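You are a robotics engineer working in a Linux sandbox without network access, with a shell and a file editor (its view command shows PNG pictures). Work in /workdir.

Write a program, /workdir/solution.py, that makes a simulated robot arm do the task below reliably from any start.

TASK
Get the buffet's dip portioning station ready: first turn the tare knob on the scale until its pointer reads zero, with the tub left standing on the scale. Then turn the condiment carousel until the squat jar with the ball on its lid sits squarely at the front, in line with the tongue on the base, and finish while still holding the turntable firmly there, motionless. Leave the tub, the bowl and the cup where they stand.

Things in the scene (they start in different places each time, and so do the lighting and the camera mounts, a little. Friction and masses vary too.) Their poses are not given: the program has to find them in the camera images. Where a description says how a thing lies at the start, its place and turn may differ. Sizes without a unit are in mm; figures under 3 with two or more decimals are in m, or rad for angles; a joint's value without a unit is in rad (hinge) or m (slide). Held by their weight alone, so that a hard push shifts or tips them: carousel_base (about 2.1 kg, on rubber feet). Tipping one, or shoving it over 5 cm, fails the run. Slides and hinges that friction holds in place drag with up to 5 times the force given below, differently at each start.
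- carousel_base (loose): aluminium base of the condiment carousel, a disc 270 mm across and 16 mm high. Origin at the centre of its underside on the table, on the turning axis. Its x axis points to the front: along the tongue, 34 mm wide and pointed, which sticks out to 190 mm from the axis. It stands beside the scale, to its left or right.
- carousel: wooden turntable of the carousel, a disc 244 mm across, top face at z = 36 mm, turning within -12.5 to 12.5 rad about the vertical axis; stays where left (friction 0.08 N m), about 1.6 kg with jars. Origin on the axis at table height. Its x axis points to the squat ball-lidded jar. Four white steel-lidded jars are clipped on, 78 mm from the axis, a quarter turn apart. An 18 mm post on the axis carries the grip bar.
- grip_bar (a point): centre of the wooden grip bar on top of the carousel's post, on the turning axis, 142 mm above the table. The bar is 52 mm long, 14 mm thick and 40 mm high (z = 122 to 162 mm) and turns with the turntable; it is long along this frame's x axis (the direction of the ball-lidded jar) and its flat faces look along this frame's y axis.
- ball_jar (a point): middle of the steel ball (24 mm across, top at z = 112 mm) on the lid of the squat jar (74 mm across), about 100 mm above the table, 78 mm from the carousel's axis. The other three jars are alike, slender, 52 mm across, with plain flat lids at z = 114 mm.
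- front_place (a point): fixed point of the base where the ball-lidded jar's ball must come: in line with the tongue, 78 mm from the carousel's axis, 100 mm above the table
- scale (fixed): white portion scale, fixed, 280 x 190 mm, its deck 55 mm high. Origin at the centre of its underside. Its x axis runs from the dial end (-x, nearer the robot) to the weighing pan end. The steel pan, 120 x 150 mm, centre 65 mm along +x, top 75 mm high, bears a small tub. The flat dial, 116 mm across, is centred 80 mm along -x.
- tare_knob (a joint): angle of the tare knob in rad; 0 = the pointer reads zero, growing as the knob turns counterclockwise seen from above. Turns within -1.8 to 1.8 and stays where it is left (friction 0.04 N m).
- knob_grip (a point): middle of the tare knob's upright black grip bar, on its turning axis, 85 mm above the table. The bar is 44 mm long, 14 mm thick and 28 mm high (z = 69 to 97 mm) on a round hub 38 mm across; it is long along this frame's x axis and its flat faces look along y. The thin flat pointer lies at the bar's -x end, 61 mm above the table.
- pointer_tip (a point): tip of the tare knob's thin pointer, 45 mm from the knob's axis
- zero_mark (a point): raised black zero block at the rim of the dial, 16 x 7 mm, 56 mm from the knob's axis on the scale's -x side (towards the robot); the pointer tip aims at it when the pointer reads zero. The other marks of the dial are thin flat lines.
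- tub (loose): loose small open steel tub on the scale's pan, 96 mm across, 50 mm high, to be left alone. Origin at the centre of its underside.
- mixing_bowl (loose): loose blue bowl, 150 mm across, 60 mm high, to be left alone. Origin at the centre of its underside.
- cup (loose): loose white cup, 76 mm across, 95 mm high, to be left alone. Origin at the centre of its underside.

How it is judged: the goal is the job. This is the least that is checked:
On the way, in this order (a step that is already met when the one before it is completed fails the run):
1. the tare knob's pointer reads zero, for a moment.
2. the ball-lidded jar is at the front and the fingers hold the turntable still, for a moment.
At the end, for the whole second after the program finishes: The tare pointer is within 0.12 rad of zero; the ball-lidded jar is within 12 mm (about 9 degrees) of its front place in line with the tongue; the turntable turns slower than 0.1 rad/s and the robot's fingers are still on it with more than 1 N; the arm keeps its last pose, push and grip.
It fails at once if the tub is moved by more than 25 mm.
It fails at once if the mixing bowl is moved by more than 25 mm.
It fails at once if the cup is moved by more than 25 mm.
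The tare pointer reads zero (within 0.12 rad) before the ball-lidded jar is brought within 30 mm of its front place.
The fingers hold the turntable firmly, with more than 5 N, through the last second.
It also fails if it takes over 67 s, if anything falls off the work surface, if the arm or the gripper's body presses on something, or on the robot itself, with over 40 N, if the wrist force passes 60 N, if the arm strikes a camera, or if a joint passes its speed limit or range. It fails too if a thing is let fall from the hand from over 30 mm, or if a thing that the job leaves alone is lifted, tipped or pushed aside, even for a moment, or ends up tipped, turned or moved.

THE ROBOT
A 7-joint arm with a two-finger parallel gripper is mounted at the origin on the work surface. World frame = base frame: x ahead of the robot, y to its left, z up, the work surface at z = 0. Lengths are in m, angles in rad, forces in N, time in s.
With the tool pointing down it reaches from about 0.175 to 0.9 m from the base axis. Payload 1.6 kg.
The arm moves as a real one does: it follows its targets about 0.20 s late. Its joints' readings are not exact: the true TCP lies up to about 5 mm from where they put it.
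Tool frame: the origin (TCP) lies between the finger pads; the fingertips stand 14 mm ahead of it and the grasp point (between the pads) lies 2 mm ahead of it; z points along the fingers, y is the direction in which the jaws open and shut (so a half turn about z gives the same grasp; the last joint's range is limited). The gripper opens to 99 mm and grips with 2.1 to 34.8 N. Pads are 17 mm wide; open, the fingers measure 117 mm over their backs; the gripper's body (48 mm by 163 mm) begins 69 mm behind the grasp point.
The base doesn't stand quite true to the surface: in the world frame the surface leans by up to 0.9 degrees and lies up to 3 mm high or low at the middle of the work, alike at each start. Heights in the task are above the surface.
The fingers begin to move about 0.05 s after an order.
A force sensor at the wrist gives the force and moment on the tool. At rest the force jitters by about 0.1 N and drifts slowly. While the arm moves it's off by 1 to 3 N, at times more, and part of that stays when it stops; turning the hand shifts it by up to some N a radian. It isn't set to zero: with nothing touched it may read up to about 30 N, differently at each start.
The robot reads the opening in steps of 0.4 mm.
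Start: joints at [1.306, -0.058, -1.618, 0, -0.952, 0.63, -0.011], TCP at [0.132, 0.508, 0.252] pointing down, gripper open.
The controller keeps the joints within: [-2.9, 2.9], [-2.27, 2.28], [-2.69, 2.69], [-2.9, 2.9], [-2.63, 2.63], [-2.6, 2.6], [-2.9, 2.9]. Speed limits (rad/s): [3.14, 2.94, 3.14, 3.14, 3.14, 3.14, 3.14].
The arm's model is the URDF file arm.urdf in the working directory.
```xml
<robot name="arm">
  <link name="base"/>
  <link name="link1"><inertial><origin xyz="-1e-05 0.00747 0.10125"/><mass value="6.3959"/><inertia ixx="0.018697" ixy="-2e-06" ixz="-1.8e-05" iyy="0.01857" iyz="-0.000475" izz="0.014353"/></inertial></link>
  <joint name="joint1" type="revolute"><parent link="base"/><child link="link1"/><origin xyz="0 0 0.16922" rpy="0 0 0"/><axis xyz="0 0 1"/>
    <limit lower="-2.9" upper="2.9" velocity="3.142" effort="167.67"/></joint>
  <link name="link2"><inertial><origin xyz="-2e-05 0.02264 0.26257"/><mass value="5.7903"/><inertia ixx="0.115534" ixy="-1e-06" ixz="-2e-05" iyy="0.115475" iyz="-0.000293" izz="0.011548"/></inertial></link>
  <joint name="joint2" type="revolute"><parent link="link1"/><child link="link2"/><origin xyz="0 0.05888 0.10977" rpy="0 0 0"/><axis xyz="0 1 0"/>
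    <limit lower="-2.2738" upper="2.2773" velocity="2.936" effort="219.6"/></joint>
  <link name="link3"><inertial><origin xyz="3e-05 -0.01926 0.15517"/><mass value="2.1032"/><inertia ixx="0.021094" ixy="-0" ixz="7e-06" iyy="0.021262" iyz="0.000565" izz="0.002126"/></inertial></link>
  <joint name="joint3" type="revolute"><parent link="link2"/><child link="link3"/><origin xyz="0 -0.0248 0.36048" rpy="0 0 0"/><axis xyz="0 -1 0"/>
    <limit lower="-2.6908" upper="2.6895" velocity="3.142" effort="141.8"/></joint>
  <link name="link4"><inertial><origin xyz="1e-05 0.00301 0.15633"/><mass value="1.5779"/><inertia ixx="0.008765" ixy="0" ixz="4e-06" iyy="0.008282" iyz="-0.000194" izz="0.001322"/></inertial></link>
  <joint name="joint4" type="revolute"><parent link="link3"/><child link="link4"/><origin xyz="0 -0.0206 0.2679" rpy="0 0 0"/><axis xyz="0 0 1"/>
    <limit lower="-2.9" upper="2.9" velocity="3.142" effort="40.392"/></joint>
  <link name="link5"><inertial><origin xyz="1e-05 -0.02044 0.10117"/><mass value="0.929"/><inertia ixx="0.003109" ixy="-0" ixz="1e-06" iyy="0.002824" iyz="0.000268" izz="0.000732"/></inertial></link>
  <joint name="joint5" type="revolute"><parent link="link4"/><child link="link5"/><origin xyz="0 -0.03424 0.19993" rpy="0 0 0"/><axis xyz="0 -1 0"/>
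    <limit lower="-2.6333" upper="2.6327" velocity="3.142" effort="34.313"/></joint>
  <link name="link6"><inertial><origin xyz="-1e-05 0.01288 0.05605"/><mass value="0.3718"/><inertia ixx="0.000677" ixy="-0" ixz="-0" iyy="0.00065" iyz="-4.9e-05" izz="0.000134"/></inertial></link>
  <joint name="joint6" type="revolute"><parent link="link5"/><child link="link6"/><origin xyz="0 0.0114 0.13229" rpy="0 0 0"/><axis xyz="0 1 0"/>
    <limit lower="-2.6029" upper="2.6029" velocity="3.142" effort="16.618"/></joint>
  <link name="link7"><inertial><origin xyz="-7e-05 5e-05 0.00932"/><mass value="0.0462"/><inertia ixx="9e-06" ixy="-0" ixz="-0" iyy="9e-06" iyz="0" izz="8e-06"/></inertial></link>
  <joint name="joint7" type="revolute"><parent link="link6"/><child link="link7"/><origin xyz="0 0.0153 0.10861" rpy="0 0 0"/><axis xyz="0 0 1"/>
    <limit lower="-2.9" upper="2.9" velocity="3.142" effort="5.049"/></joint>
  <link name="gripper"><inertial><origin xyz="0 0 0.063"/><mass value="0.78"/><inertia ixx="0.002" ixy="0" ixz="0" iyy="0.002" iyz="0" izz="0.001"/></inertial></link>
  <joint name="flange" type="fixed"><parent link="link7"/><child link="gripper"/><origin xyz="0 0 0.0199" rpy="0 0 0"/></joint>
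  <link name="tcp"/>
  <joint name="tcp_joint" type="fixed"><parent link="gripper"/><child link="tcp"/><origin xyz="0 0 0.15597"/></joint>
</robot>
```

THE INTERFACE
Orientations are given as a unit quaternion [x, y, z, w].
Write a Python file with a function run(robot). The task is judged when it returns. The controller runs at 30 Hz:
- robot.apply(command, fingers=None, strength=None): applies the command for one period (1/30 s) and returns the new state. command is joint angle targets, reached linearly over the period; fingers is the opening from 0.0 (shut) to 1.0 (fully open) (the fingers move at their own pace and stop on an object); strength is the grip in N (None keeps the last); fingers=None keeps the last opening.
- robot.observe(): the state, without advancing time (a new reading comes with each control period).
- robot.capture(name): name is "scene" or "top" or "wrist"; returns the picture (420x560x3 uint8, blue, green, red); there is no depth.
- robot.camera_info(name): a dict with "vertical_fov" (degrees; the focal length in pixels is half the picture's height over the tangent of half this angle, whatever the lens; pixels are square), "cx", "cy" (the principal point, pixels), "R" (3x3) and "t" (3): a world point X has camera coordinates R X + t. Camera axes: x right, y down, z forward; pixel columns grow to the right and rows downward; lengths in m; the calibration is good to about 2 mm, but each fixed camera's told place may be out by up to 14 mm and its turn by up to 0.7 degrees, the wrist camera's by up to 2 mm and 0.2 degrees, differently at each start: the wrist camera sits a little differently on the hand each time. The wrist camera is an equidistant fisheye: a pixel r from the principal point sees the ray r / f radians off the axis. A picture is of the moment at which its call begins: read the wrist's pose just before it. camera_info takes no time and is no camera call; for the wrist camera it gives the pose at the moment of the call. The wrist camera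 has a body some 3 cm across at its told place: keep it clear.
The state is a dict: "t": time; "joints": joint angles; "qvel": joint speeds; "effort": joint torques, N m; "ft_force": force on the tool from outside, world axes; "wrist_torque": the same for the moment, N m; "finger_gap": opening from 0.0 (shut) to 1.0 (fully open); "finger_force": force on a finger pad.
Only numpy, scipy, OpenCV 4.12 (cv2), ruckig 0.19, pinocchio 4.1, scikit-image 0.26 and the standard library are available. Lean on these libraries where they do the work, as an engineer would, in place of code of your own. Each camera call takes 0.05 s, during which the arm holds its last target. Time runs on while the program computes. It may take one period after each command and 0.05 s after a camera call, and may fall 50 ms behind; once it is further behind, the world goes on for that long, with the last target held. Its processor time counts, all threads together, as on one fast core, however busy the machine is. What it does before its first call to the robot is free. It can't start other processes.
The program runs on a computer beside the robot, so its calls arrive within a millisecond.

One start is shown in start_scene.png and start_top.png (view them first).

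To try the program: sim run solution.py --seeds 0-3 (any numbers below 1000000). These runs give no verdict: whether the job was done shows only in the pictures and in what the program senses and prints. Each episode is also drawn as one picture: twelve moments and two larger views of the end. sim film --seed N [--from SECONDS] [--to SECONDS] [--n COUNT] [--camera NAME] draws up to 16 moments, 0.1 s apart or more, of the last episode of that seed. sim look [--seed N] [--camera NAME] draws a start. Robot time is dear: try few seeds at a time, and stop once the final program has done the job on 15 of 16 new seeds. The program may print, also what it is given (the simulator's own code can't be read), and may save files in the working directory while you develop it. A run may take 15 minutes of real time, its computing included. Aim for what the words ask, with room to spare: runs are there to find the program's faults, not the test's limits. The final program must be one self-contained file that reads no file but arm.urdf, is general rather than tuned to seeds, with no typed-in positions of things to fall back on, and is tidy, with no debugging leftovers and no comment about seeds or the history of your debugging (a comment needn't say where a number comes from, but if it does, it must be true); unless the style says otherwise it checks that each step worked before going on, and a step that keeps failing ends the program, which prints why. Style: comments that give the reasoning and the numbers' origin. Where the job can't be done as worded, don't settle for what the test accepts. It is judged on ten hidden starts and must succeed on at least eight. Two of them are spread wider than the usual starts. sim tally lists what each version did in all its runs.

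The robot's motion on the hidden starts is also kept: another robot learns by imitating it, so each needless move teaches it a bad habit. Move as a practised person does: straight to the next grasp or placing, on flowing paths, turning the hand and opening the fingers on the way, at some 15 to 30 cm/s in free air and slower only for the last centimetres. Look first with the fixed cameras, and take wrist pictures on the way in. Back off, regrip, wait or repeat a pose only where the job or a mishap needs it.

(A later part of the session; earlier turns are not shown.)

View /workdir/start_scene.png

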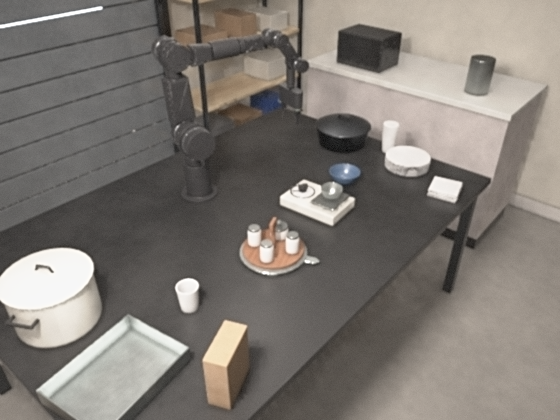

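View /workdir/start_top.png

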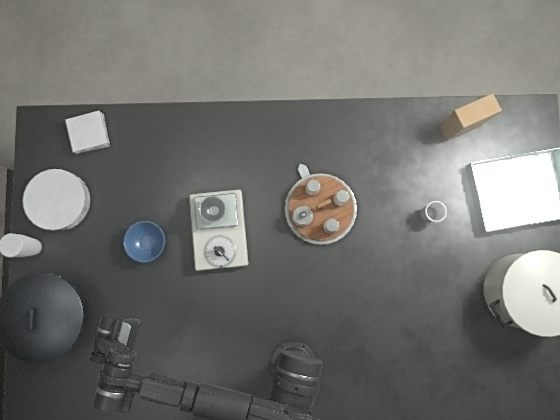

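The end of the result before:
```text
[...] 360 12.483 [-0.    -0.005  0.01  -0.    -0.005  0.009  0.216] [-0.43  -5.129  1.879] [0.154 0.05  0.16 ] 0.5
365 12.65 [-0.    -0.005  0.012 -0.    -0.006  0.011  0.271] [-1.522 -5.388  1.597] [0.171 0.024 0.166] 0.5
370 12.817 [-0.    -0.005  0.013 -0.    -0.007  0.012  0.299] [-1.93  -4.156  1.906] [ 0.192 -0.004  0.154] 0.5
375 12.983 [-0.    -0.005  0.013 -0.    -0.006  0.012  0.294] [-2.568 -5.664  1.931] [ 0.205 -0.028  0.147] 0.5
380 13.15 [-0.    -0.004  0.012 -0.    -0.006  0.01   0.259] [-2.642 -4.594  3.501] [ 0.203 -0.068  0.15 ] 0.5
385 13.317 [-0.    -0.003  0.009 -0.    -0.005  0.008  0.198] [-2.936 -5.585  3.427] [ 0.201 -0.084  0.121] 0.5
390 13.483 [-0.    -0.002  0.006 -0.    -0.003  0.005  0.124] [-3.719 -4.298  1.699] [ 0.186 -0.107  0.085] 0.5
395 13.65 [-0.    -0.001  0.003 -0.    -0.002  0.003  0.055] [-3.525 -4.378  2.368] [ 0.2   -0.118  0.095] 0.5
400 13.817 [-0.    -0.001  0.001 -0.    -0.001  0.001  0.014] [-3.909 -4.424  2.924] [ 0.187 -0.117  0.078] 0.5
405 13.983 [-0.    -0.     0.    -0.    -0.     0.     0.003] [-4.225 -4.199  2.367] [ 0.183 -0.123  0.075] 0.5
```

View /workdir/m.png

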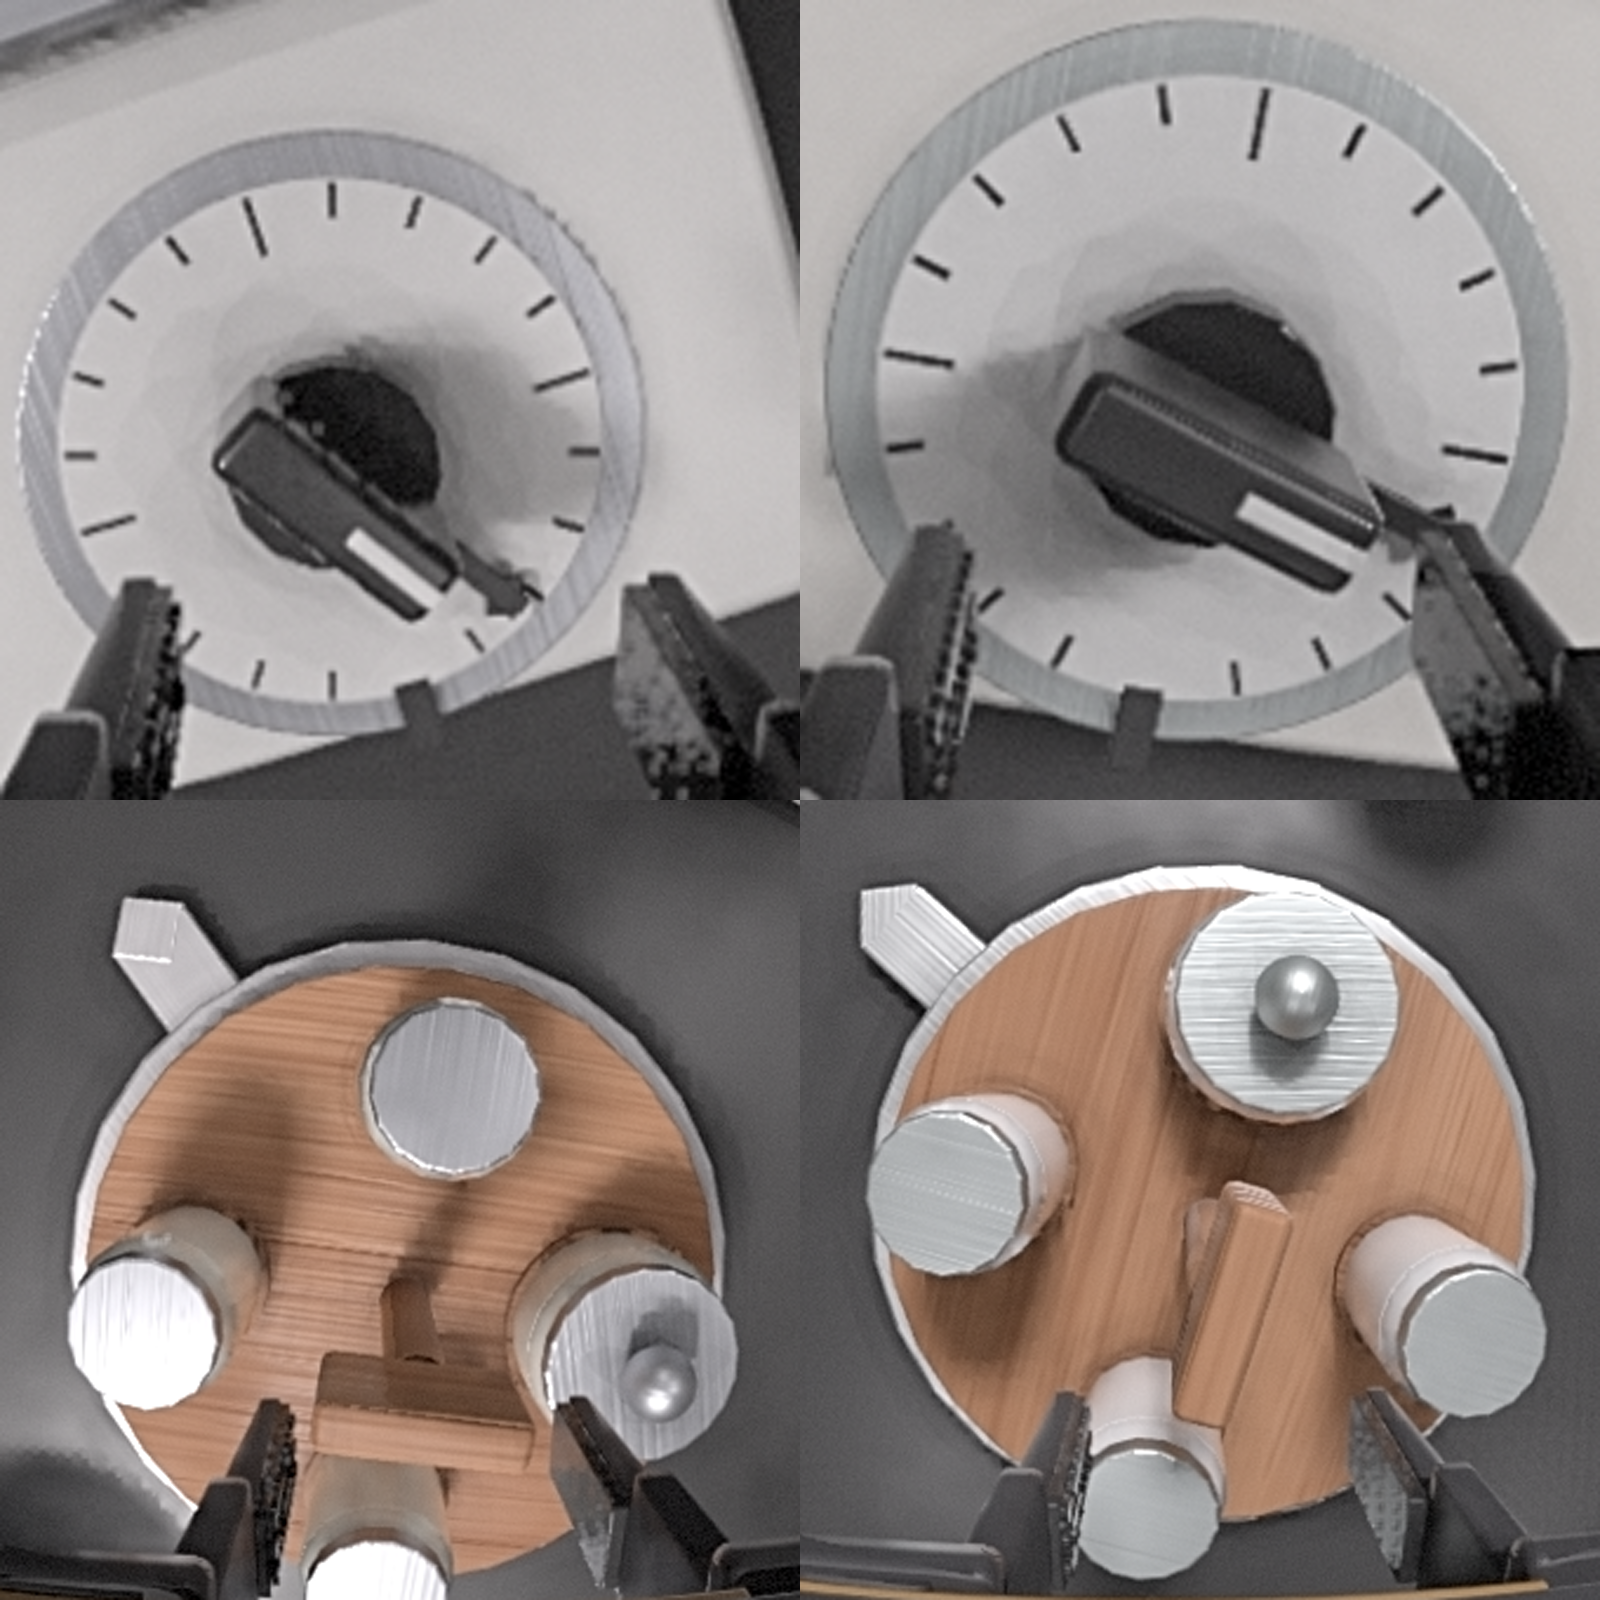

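```bash
cd /workdir; cat > part_head.py <<'E'
"""Zero the scale's tare knob, then turn the carousel's ball-lidded jar to the front and hold it.

Both things are a body that stays put and a rotor with an upright grip bar on its axis, and in
both the job is to line the rotor's x axis up with the body's. So one routine does both: grip
the bar from above with the hand on the turning axis, and turn the last joint.

The top camera finds both things. Its mount may be out by 14 mm and 0.7 degrees, some 35 mm on
the table, so a wrist picture taken on the way down gives the place that is gripped.

Units are m, rad, N and s. A thing's pose is (x, y, z, body angle, rotor angle), where x, y, z
is the point at which its axis meets the table and both angles are from the world's x axis.
"""
from dataclasses import dataclass

import cv2
import numpy as np
import pinocchio as pin
from scipy.optimize import least_squares

cv2.setNumThreads(1)  # processor time is summed over threads, so more of them gain nothing

BODY, ROTOR = 3, 4  # where the two angles stand in a pose


class Failure(Exception):
    """A step that could not be made to work; the message says why."""


def wrap(angle):
    return (angle + np.pi) % (2 * np.pi) - np.pi


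def unit(angle):
    return np.stack([np.cos(angle), np.sin(angle)], axis=-1)


def at_height(xy, z):
    return np.concatenate([xy, np.broadcast_to(z, xy.shape[:-1])[..., None]], axis=-1)


def square_grid(half, step):
    ticks = np.arange(-half, half + step / 2, step)
    return np.stack(np.meshgrid(ticks, ticks, indexing="ij"), axis=-1)

E
cat > part_vis.py <<'E'

# ------------------------------------------------------------------ pictures and shape models

class View:
    """A picture with its calibration. `hand` (TCP pose, finger gap) marks a wrist picture."""

    def __init__(self, info, picture, hand=None):
        self.R, self.t = np.asarray(info["R"]), np.asarray(info["t"])
        self.eye = -self.R.T @ self.t
        self.centre = np.array([info["cx"], info["cy"]])
        self.focal = picture.shape[0] / 2 / np.tan(np.radians(info["vertical_fov"]) / 2)
        self.size = np.array(picture.shape[1::-1])
        self.hand = hand
        blue, green, red = cv2.split(picture.astype(np.float32))
        # "wood" is redness relative to brightness, so shadows hardly show in it. It is scaled
        # to give about 100 on the turntable, like a strong edge in grey levels.
        self.channels = {"grey": (blue + green + red) / 3,
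                         "wood": 400 * (red - blue) / (red + blue + 20)}

    def project(self, points):
        p = points @ self.R.T + self.t
        if self.hand is None:
            scale = 1 / p[..., 2]
        else:  # equidistant fisheye
            off_axis = np.hypot(p[..., 0], p[..., 1]) + 1e-9
            scale = np.arctan2(off_axis, p[..., 2]) / off_axis
        return self.centre + self.focal * scale[..., None] * p[..., :2]

    def sample(self, channel, points):
        pixels = self.project(points).astype(np.float32)
        values = cv2.remap(self.channels[channel], pixels.reshape(-1, *pixels.shape[-2:]), None,
                           cv2.INTER_LINEAR, borderMode=cv2.BORDER_REPLICATE)
        return values.reshape(points.shape[:-1])

    def sees(self, points):
        """Which points are inside the picture and not behind the gripper."""
        pixels = self.project(points)
        seen = np.all((pixels > 4) & (pixels < self.size - 5), axis=-1)
        if self.hand is not None:
            tcp, gap = self.hand
            eye = (self.eye - tcp.translation) @ tcp.rotation
            rays = (points - self.eye) @ tcp.rotation
            # Where each ray crosses the plane of the fingertips, 14 mm ahead of the TCP. The
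            # fingers begin at x = -8.5 mm (4 mm margin); in wrist pictures the gripper's body
            # covers everything beyond about x = 25 mm.
            hit = eye + rays * ((0.014 - eye[2]) / rays[..., 2:])
            between_fingers = (np.abs(hit[..., 1]) < gap / 2 - 0.004) & (hit[..., 0] < 0.025)
            seen &= (hit[..., 0] < -0.0125) | between_fingers
        return seen

    def pixel_size(self, pose):
        return np.linalg.norm(self.eye - pose[:3]) / self.focal


@dataclass
class Feature:
    """Points along an edge or a thin line of a thing, in its body's or its rotor's frame."""
    frame: int
    xy: np.ndarray
    normal: np.ndarray  # direction across the feature, outwards, as an angle
    z: float
    sign: int = 1       # +1: the channel is higher inside the edge, or on the line
    channel: str = "grey"
    width: float = 0.0  # of a line; 0 for an edge
    foot: float = None  # of a wall: where it faces the camera, its outline lies at this height

    def place(self, pose, eye):
        """World points and normals, for one pose or an array of poses."""
        pose = pose[..., None, :]
        angle = pose[..., self.frame]
        xy = (pose[..., :2] + self.xy[:, :1] * unit(angle)
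              + self.xy[:, 1:] * unit(angle + np.pi / 2))
        normal = unit(angle + self.normal)
        z = self.z
        if self.foot is not None:
            z = np.where(np.sum((eye[:2] - xy) * normal, axis=-1) > 0, self.foot, self.z)
        return at_height(xy, z + pose[..., 2]), at_height(normal, 0.0)

    def contrast(self, view, points, normals, reach):
        """How strongly the picture shows this feature at the points, looking `reach` aside."""
        aside = normals * (reach + self.width / 2)
        inner = self.sign * view.sample(self.channel, points - aside)
        outer = self.sign * view.sample(self.channel, points + aside)
        if not self.width:
            return inner - outer
        return self.sign * view.sample(self.channel, points) - np.maximum(inner, outer)


def circle(centre, radius, count):
    angles = np.arange(count) * 2 * np.pi / count
    return np.asarray(centre) + radius * unit(angles), angles


def segments(*ends, count):
    """Points on straight pieces (x0, y0, x1, y1), each with its normal to the right."""
    along = (np.arange(count)[:, None] + 0.5) / count
    ends = np.array(ends, float)
    spans = ends[:, 2:] - ends[:, :2]
    xy = (ends[:, None, :2] + along * spans[:, None]).reshape(-1, 2)
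    return xy, np.repeat(np.arctan2(spans[:, 1], spans[:, 0]) - np.pi / 2, count)


# Sizes are the task's, except the dial's marks, the white stripe on the knob and the height of
# the squat jar's shoulder, which were measured in wrist pictures.
# The scale, about the knob's axis: the deck runs from x = -60 to 220 mm.
DECK = Feature(BODY, *segments((-0.055, -0.095, 0.215, -0.095), (0.22, -0.09, 0.22, 0.09),
                               (0.215, 0.095, -0.055, 0.095), (-0.06, 0.09, -0.06, -0.09),
                               count=20), z=0.054)
DIAL_MARKS = Feature(BODY, *segments(*[np.r_[0.046 * unit(a), 0.050 * unit(a)]
                                       for a in np.radians(np.arange(-162, 163, 18))], count=2),
                     z=0.058, sign=-1, width=0.0015)
HUB = Feature(BODY, *circle((0, 0), 0.019, 24), z=0.069, sign=-1)
POINTER = Feature(ROTOR, *segments((-0.042, 0, -0.025, 0), count=10),
                  z=0.061, sign=-1, width=0.005)
STRIPE = Feature(ROTOR, *segments((-0.020, 0, -0.007, 0), count=8), z=0.097, width=0.003)
KNOB_BAR = Feature(ROTOR, *segments((-0.02, -0.007, 0.02, -0.007), (0.02, 0.007, -0.02, 0.007),
                                    count=12), z=0.096, sign=-1, foot=0.069)
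# The carousel. The white jars show best as holes in the wood.
TURNTABLE = Feature(BODY, *circle((0, 0), 0.122, 90), z=0.036, channel="wood")
TONGUE = Feature(BODY, *segments((0.14, -0.017, 0.172, -0.017), (0.173, -0.017, 0.19, 0),
                                 (0.19, 0, 0.173, 0.017), (0.172, 0.017, 0.14, 0.017), count=6),
                 z=0.012)
JARS = [Feature(ROTOR, *circle(0.078 * unit(k * np.pi / 2), radius, 32),
                z=top, sign=-1, channel="wood", foot=0.036)
        for k, (radius, top) in enumerate([(0.037, 0.086)] + 3 * [(0.026, 0.112)])]

# Contrasts in grey levels. Noise is a few levels; the cap keeps one glaring edge from
# outvoting many plain ones.
FAINT, STRONG = 12, 60


def search(view, features, poses, tolerance):
    """The one of `poses` whose features show best, allowing each to be `tolerance` off."""
    reach = max(tolerance, view.pixel_size(poses[0]))
    scores = 0
    for feature in features:
        points, normals = feature.place(poses, view.eye)
        contrast = np.clip(feature.contrast(view, points, normals, reach), -STRONG, STRONG)
        scores = scores + np.sum(contrast * view.sees(points), axis=-1)
    return poses[np.argmax(scores)]


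def shifted(pose, half, step):
    shifts = square_grid(half, step).reshape(-1, 2)
    return pose + np.pad(shifts, ((0, 0), (0, 3)))


def turned(pose, frame, angles):
    poses = np.tile(pose, (len(angles), 1))
    poses[:, frame] = angles
    return poses


def match(view, feature, pose, span):
    """Look for the feature up to `span` pixels across each of its points.

    Returns the pixels found, the unit normals in the picture, and which points were found."""
    size = view.pixel_size(pose)
    points, normals = feature.place(pose, view.eye)
    offsets = size * np.arange(-span, span + 0.25, 0.5)
    contrast = feature.contrast(view, points[:, None] + offsets[:, None] * normals[:, None],
                                normals[:, None], size)
    peak = contrast.max(axis=1, keepdims=True)
    # The centre of the peak's upper half gives a fraction of a pixel.
    near = np.abs(offsets - offsets[contrast.argmax(axis=1), None]) < 2.1 * size
    weights = np.maximum(contrast - peak / 2, 0) * near + 1e-9
    found = points + (weights @ offsets / weights.sum(axis=1))[:, None] * normals
    pixels = view.project(found)
    tangents = view.project(found + size * np.cross(normals, [0, 0, 1])) - pixels
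    across = tangents[:, ::-1] * [1, -1] / np.linalg.norm(tangents, axis=1, keepdims=True)
    return pixels, across, (peak[:, 0] > FAINT) & view.sees(points)


def fit(view, features, start, spread, spans=(5, 2.5, 2)):
    """Refine a pose by least squares on the features' distances in the picture.

    `spread` is how far each number is expected to move; it holds those that the picture does
    not show. Also returns the share of each feature's points that lie within a pixel."""
    pose = start
    for span in spans:
        matches = [match(view, feature, pose, span) for feature in features]
        pixels, across, found = (np.concatenate(part) for part in zip(*matches))

        def distances(trial):
            points = np.concatenate([feature.place(trial, view.eye)[0] for feature in features])
            return np.sum((view.project(points) - pixels) * across, axis=1)

        # The Cauchy loss lets go of points that found a shadow or a neighbour's edge.
        pose = least_squares(lambda p: np.r_[distances(p)[found], (p - start) / spread], pose,
                             x_scale=spread, loss="cauchy", f_scale=span / 4, max_nfev=4).x
    good = found & (np.abs(distances(pose)) < 1)
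    ends = np.cumsum([len(feature.xy) for feature in features])
    return pose, [part.mean() for part in np.split(good, ends[:-1])]


# ------------------------------------------------------------------ finding the two things

FULL_TURN = np.radians(np.arange(0, 360, 2.0))
KNOB_RANGE = np.linspace(-1.85, 1.85, 149)  # the knob stops at 1.8 either side of zero
MAP_STEP = 0.005
MAP = square_grid(0.7, MAP_STEP) + (0.5, 0.0)  # all of the table that lies ahead within reach
TOP_SPREAD = np.array([0.01, 0.01, 1e-4, 0.1, 0.1])  # heights can't be told from 1.8 m away


def find_deck(view):
    """Centre and direction (up to a half turn) of the best bright 280 x 190 mm rectangle."""
    plan = np.log(view.sample("grey", at_height(MAP, DECK.z)) + 20)  # ratios: glare counts less
    half_long, half_wide = round(0.14 / MAP_STEP), round(0.095 / MAP_STEP)
    candidates = []
    for degrees in range(0, 180, 4):
        turn = cv2.getRotationMatrix2D(np.subtract(plan.shape, 1) / 2, degrees, 1)
        image = cv2.warpAffine(plan, turn, plan.shape, borderMode=cv2.BORDER_REPLICATE)
        sides = []
        for axis, half, run in ((1, half_long, (1, 2 * half_wide - 4)),
                                (0, half_wide, (2 * half_long - 4, 1))):
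            rise = np.roll(image, -2, axis) - np.roll(image, 2, axis)
            rise = cv2.blur(np.clip(rise, -0.4, 0.4), run)
            sides += [np.roll(rise, half, axis), -np.roll(rise, -half, axis)]
        score = np.min(sides, axis=0) + np.mean(sides, axis=0)  # all four sides must show
        _, best, _, where = cv2.minMaxLoc(score)
        back = cv2.invertAffineTransform(turn)  # a plan's columns run along y, its rows along x
        centre = MAP[0, 0] + MAP_STEP * (back @ (*where, 1))[::-1]
        candidates.append((best, centre, np.arctan2(back[0, 0], back[1, 0])))
    return max(candidates, key=lambda candidate: candidate[0])[1:]


def find_scale(view):
    """The scale's pose in the top picture, or None."""
    centre, angle = find_deck(view)
    if unit(angle) @ centre < 0:  # the dial end is the one nearer the robot
        angle += np.pi
    pose = np.r_[centre - 0.08 * unit(angle), 0, angle, angle]
    pose, (deck, _) = fit(view, [DECK, HUB], pose, TOP_SPREAD)
    pose = search(view, [POINTER, KNOB_BAR], turned(pose, ROTOR, pose[BODY] + KNOB_RANGE), 0)
    return pose if deck > 0.4 else None


def find_carousel(view):
    """The carousel's pose in the top picture, or None."""
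    plan = np.clip(view.sample("wood", at_height(MAP, TURNTABLE.z)), 0, 80)
    radius = np.linalg.norm(square_grid(0.16, MAP_STEP), axis=-1)
    disc, around = radius < 0.122, (radius > 0.13) & (radius < 0.155)
    score = cv2.filter2D(plan, -1, disc / disc.sum() - around / around.sum())
    pose = np.r_[MAP[np.unravel_index(score.argmax(), score.shape)], 0, 0, 0]
    pose, _ = fit(view, [TURNTABLE], pose, TOP_SPREAD, spans=(2,))
    pose = search(view, JARS, turned(pose, ROTOR, FULL_TURN), 0)
    pose = search(view, [TONGUE], turned(pose, BODY, FULL_TURN), 0.005)
    pose, (rim, tongue, *jars) = fit(view, [TURNTABLE, TONGUE, *JARS], pose, TOP_SPREAD, (2, 2))
    return pose if min(rim, tongue, np.mean(jars)) > 0.4 else None


def measure_scale(view, guess, doubt):
    """The scale's pose in a wrist picture, within `doubt` of the guessed place, or None."""
    pose = search(view, [DECK, HUB], shifted(guess, doubt, 0.005), 0.005)
    spread = np.array([0.01, 0.01, 0.01, 0.05, 0.1])
    pose, _ = fit(view, [DECK, HUB], pose, spread, spans=(7, 3))
    pose, (_, marks) = fit(view, [DECK, DIAL_MARKS], pose, spread, spans=(3, 2))
    knob = [POINTER, STRIPE, KNOB_BAR]
    pose = search(view, knob, turned(pose, ROTOR, pose[BODY] + KNOB_RANGE), 0.002)
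    # The table's lean can put the bar 0.6 mm beside the dial's centre, so let it shift so far.
    pose, shown = fit(view, knob, pose, np.array([3e-4, 3e-4, 1e-5, 1e-5, 0.1]), spans=(3, 2))
    return pose if marks > 0.3 and sum(shown) > 0.8 else None


def measure_carousel(view, guess, doubt):
    """The carousel's pose in a wrist picture, within `doubt` of the guessed place, or None."""
    pose = search(view, [TURNTABLE], shifted(guess, doubt, 0.005), 0.005)
    pose = search(view, JARS, turned(pose, ROTOR, pose[ROTOR] + np.linspace(-0.6, 0.6, 31)), 0.004)
    # The tongue is often out of this camera's sight; the top camera's angle then stands.
    spread = np.array([0.01, 0.01, 0.01, 0.01, 0.1])
    pose, (rim, _, *jars) = fit(view, [TURNTABLE, TONGUE, *JARS], pose, spread)
    return pose if rim > 0.15 and max(jars) > 0.4 else None

E
cat part_head.py part_vis.py > vis.py
cat > dbg.py <<'E'
import numpy as np,cv2
def draw(v,img,feats,pose,half,out=500):
    c=v.project(np.r_[pose[:2],.06][None])[0];k=out/(2*half/v.pixel_size(pose))
    M=np.array([[k,0,out/2-k*c[0]],[0,k,out/2-k*c[1]]]);im=cv2.warpAffine(img,M,(out,out),flags=cv2.INTER_CUBIC)
    for f in feats:
        P=f.place(pose,v.eye)[0]
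        for p,s in zip(v.project(P),v.sees(P)):
            cv2.circle(im,tuple(np.round((M@np.r_[p,1])*16).astype(int)),20,(0,255,0) if s else (0,0,255),-1,cv2.LINE_AA,4)
    return im
def mont(ims,n,name='m.png'):
    while len(ims)%n: ims.append(ims[0]*0)
    cv2.imwrite(name,np.vstack([np.hstack(ims[i:i+n]) for i in range(0,len(ims),n)]))
E
cat > t2.py <<'E'
import vis,pickle,glob,time
from vis import *
from dbg import *
np.set_printoptions(precision=4,suppress=True,linewidth=170)
m=pin.buildModelFromUrdf('arm.urdf');D=m.createData();F=m.getFrameId('tcp')
of=vis.fit;last=[]
def f2(*a,**k):
    r=of(*a,**k);last.append((r[0],np.round(r[1],2)));return r
vis.fit=f2
A=[];B=[]
for f in sorted(glob.glob('data/w_*')):
    d=pickle.load(open(f,'rb'));v=View(*d['top']);t=time.time();s=find_scale(v);c=find_carousel(v);print('top',s,c,time.time()-t)
    for i,(tag,st,info,img) in enumerate(d['w']):
        if i==5:continue
        pin.framesForwardKinematics(m,D,st['joints']);v=View(info,img,(D.oMf[F].copy(),st['finger_gap']*.099));t=time.time();last.clear()
        r=measure_scale(v,s,.04) if i<5 else measure_carousel(v,c,.04)
        print(i,r is not None,last[-1][0],[l[1] for l in last],round(time.time()-t,3))
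        if i in(1,2,3):A.append(draw(v,img,[DECK,DIAL_MARKS,HUB,POINTER,STRIPE,KNOB_BAR],last[-1][0],.12,560))
        if i>5:B.append(draw(v,img,[TURNTABLE,TONGUE,*JARS],last[-1][0],.2,560))
mont(A,3,'m0.png');mont(B,3,'m1.png')
E
python3 t2.py
```

View /workdir/m0.png

View /workdir/m1.png

```text
top [ 0.5563 -0.2776 -0.      0.0255  1.2505] [ 0.5738  0.1725 -0.      6.0103  2.7196] 0.13605427742004395
0 False [ 0.5619 -0.2855  0.0065  0.0081  1.1518] [array([0.59, 0.25]), array([0.62, 0.11]), array([0.9 , 0.  , 0.25])] 0.048
1 True [ 0.5589 -0.2826 -0.0065  0.0134  1.2181] [array([0.56, 0.71]), array([0.56, 0.97]), array([0.8 , 1.  , 0.17])] 0.048
2 True [ 0.5587 -0.2829 -0.0063  0.0136  1.2244] [array([0.41, 0.67]), array([0.44, 0.89]), array([0.6 , 1.  , 0.12])] 0.043
3 True [ 0.5622 -0.2827 -0.0027  0.0118  1.2347] [array([0.4 , 0.33]), array([0.25, 0.79]), array([0.9 , 1.  , 0.04])] 0.04
4 True [ 0.56   -0.2818 -0.0062  0.0102  1.2198] [array([0.66, 0.71]), array([0.66, 0.97]), array([0.9 , 1.  , 0.25])] 0.035
6 True [ 0.5739  0.1658 -0.0063  6.0067  2.7164] [array([0.61, 0.88, 0.41, 0.22, 0.12, 0.25])] 0.032
7 False [ 0.577   0.1692 -0.0063  6.0082  2.7226] [array([0.53, 0.67, 0.19, 0.25, 0.31, 0.09])] 0.034
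8 False [ 0.5791  0.1667 -0.0063  6.005   2.7047] [array([0.61, 0.17, 0.38, 0.25, 0.25, 0.25])] 0.032
top [ 0.6392 -0.0844  0.      0.6829 -0.5671] [ 0.5124  0.2583 -0.      0.065   4.035 ] 0.13214969635009766
0 False [ 0.6331 -0.0837 -0.0068  0.6918  1.2936] [array([0.66, 0.71]), array([0.66, 0.29]), array([1.  , 1.  , 0.25])] 0.039
1 True [ 0.6335 -0.0836 -0.0069  0.6885  1.2293] [array([0.64, 0.62]), array([0.62, 0.97]), array([0.8, 1. , 0.5])] 0.037
2 False [ 0.6391 -0.0794  0.      0.6829  1.0845] [array([0.  , 0.17]), array([0., 0.]), array([0.6 , 0.5 , 0.21])] 0.038
3 False [ 0.6361 -0.0802  0.0001  0.6848  1.2297] [array([0.04, 0.21]), array([0.2 , 0.16]), array([0.9 , 1.  , 0.38])] 0.032
4 True [ 0.6324 -0.0823 -0.0066  0.6869  1.2604] [array([0.71, 0.62]), array([0.71, 1.  ]), array([0.9 , 1.  , 0.21])] 0.035
6 False [ 0.502   0.2571 -0.0059  0.0737  4.0413] [array([0.82, 1.  , 0.34, 0.28, 0.34, 0.34])] 0.036
7 False [ 0.5009  0.2628 -0.0112  0.0688  4.0409] [array([0.18, 0.  , 0.16, 0.19, 0.09, 0.03])] 0.026
8 False [ 0.5038  0.2609 -0.0068  0.065   4.0606] [array([0.59, 0.  , 0.31, 0.31, 0.12, 0.22])] 0.038
top [ 0.619   0.2648 -0.     -0.5735 -1.0985] [ 0.5977 -0.2247 -0.      5.7319  4.6547] 0.15047979354858398
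0 True [ 0.6135  0.2577 -0.0035 -0.5693  0.65  ] [array([0.5 , 0.46]), array([0.57, 1.  ]), array([0.9 , 0.38, 0.42])] 0.043
1 True [ 0.6132  0.2556 -0.0066 -0.5652  0.6063] [array([0.64, 0.83]), array([0.64, 1.  ]), array([0.9 , 1.  , 0.38])] 0.037
2 True [ 0.6138  0.2577 -0.0038 -0.5685  0.6617] [array([0.49, 0.46]), array([0.41, 0.87]), array([0.9 , 1.  , 0.25])] 0.041
3 False [ 0.6125  0.2589 -0.0113 -0.5636  0.6162] [array([0.  , 0.21]), array([0.05, 0.21]), array([0.3 , 0.75, 0.33])] 0.029
4 True [ 0.6129  0.2589 -0.0068 -0.565   0.7517] [array([0.71, 0.75]), array([0.74, 1.  ]), array([0.  , 1.  , 0.25])] 0.038
6 True [ 0.5974 -0.234  -0.0062  5.7284  4.652 ] [array([0.76, 0.79, 0.22, 0.34, 0.41, 0.34])] 0.034
7 False [ 0.5991 -0.2338 -0.0048  5.7313  4.6524] [array([0.48, 0.54, 0.31, 0.22, 0.  , 0.25])] 0.037
8 False [ 0.5994 -0.2353 -0.0064  5.7319  4.6437] [array([0.58, 0.  , 0.28, 0.12, 0.19, 0.34])] 0.038
```

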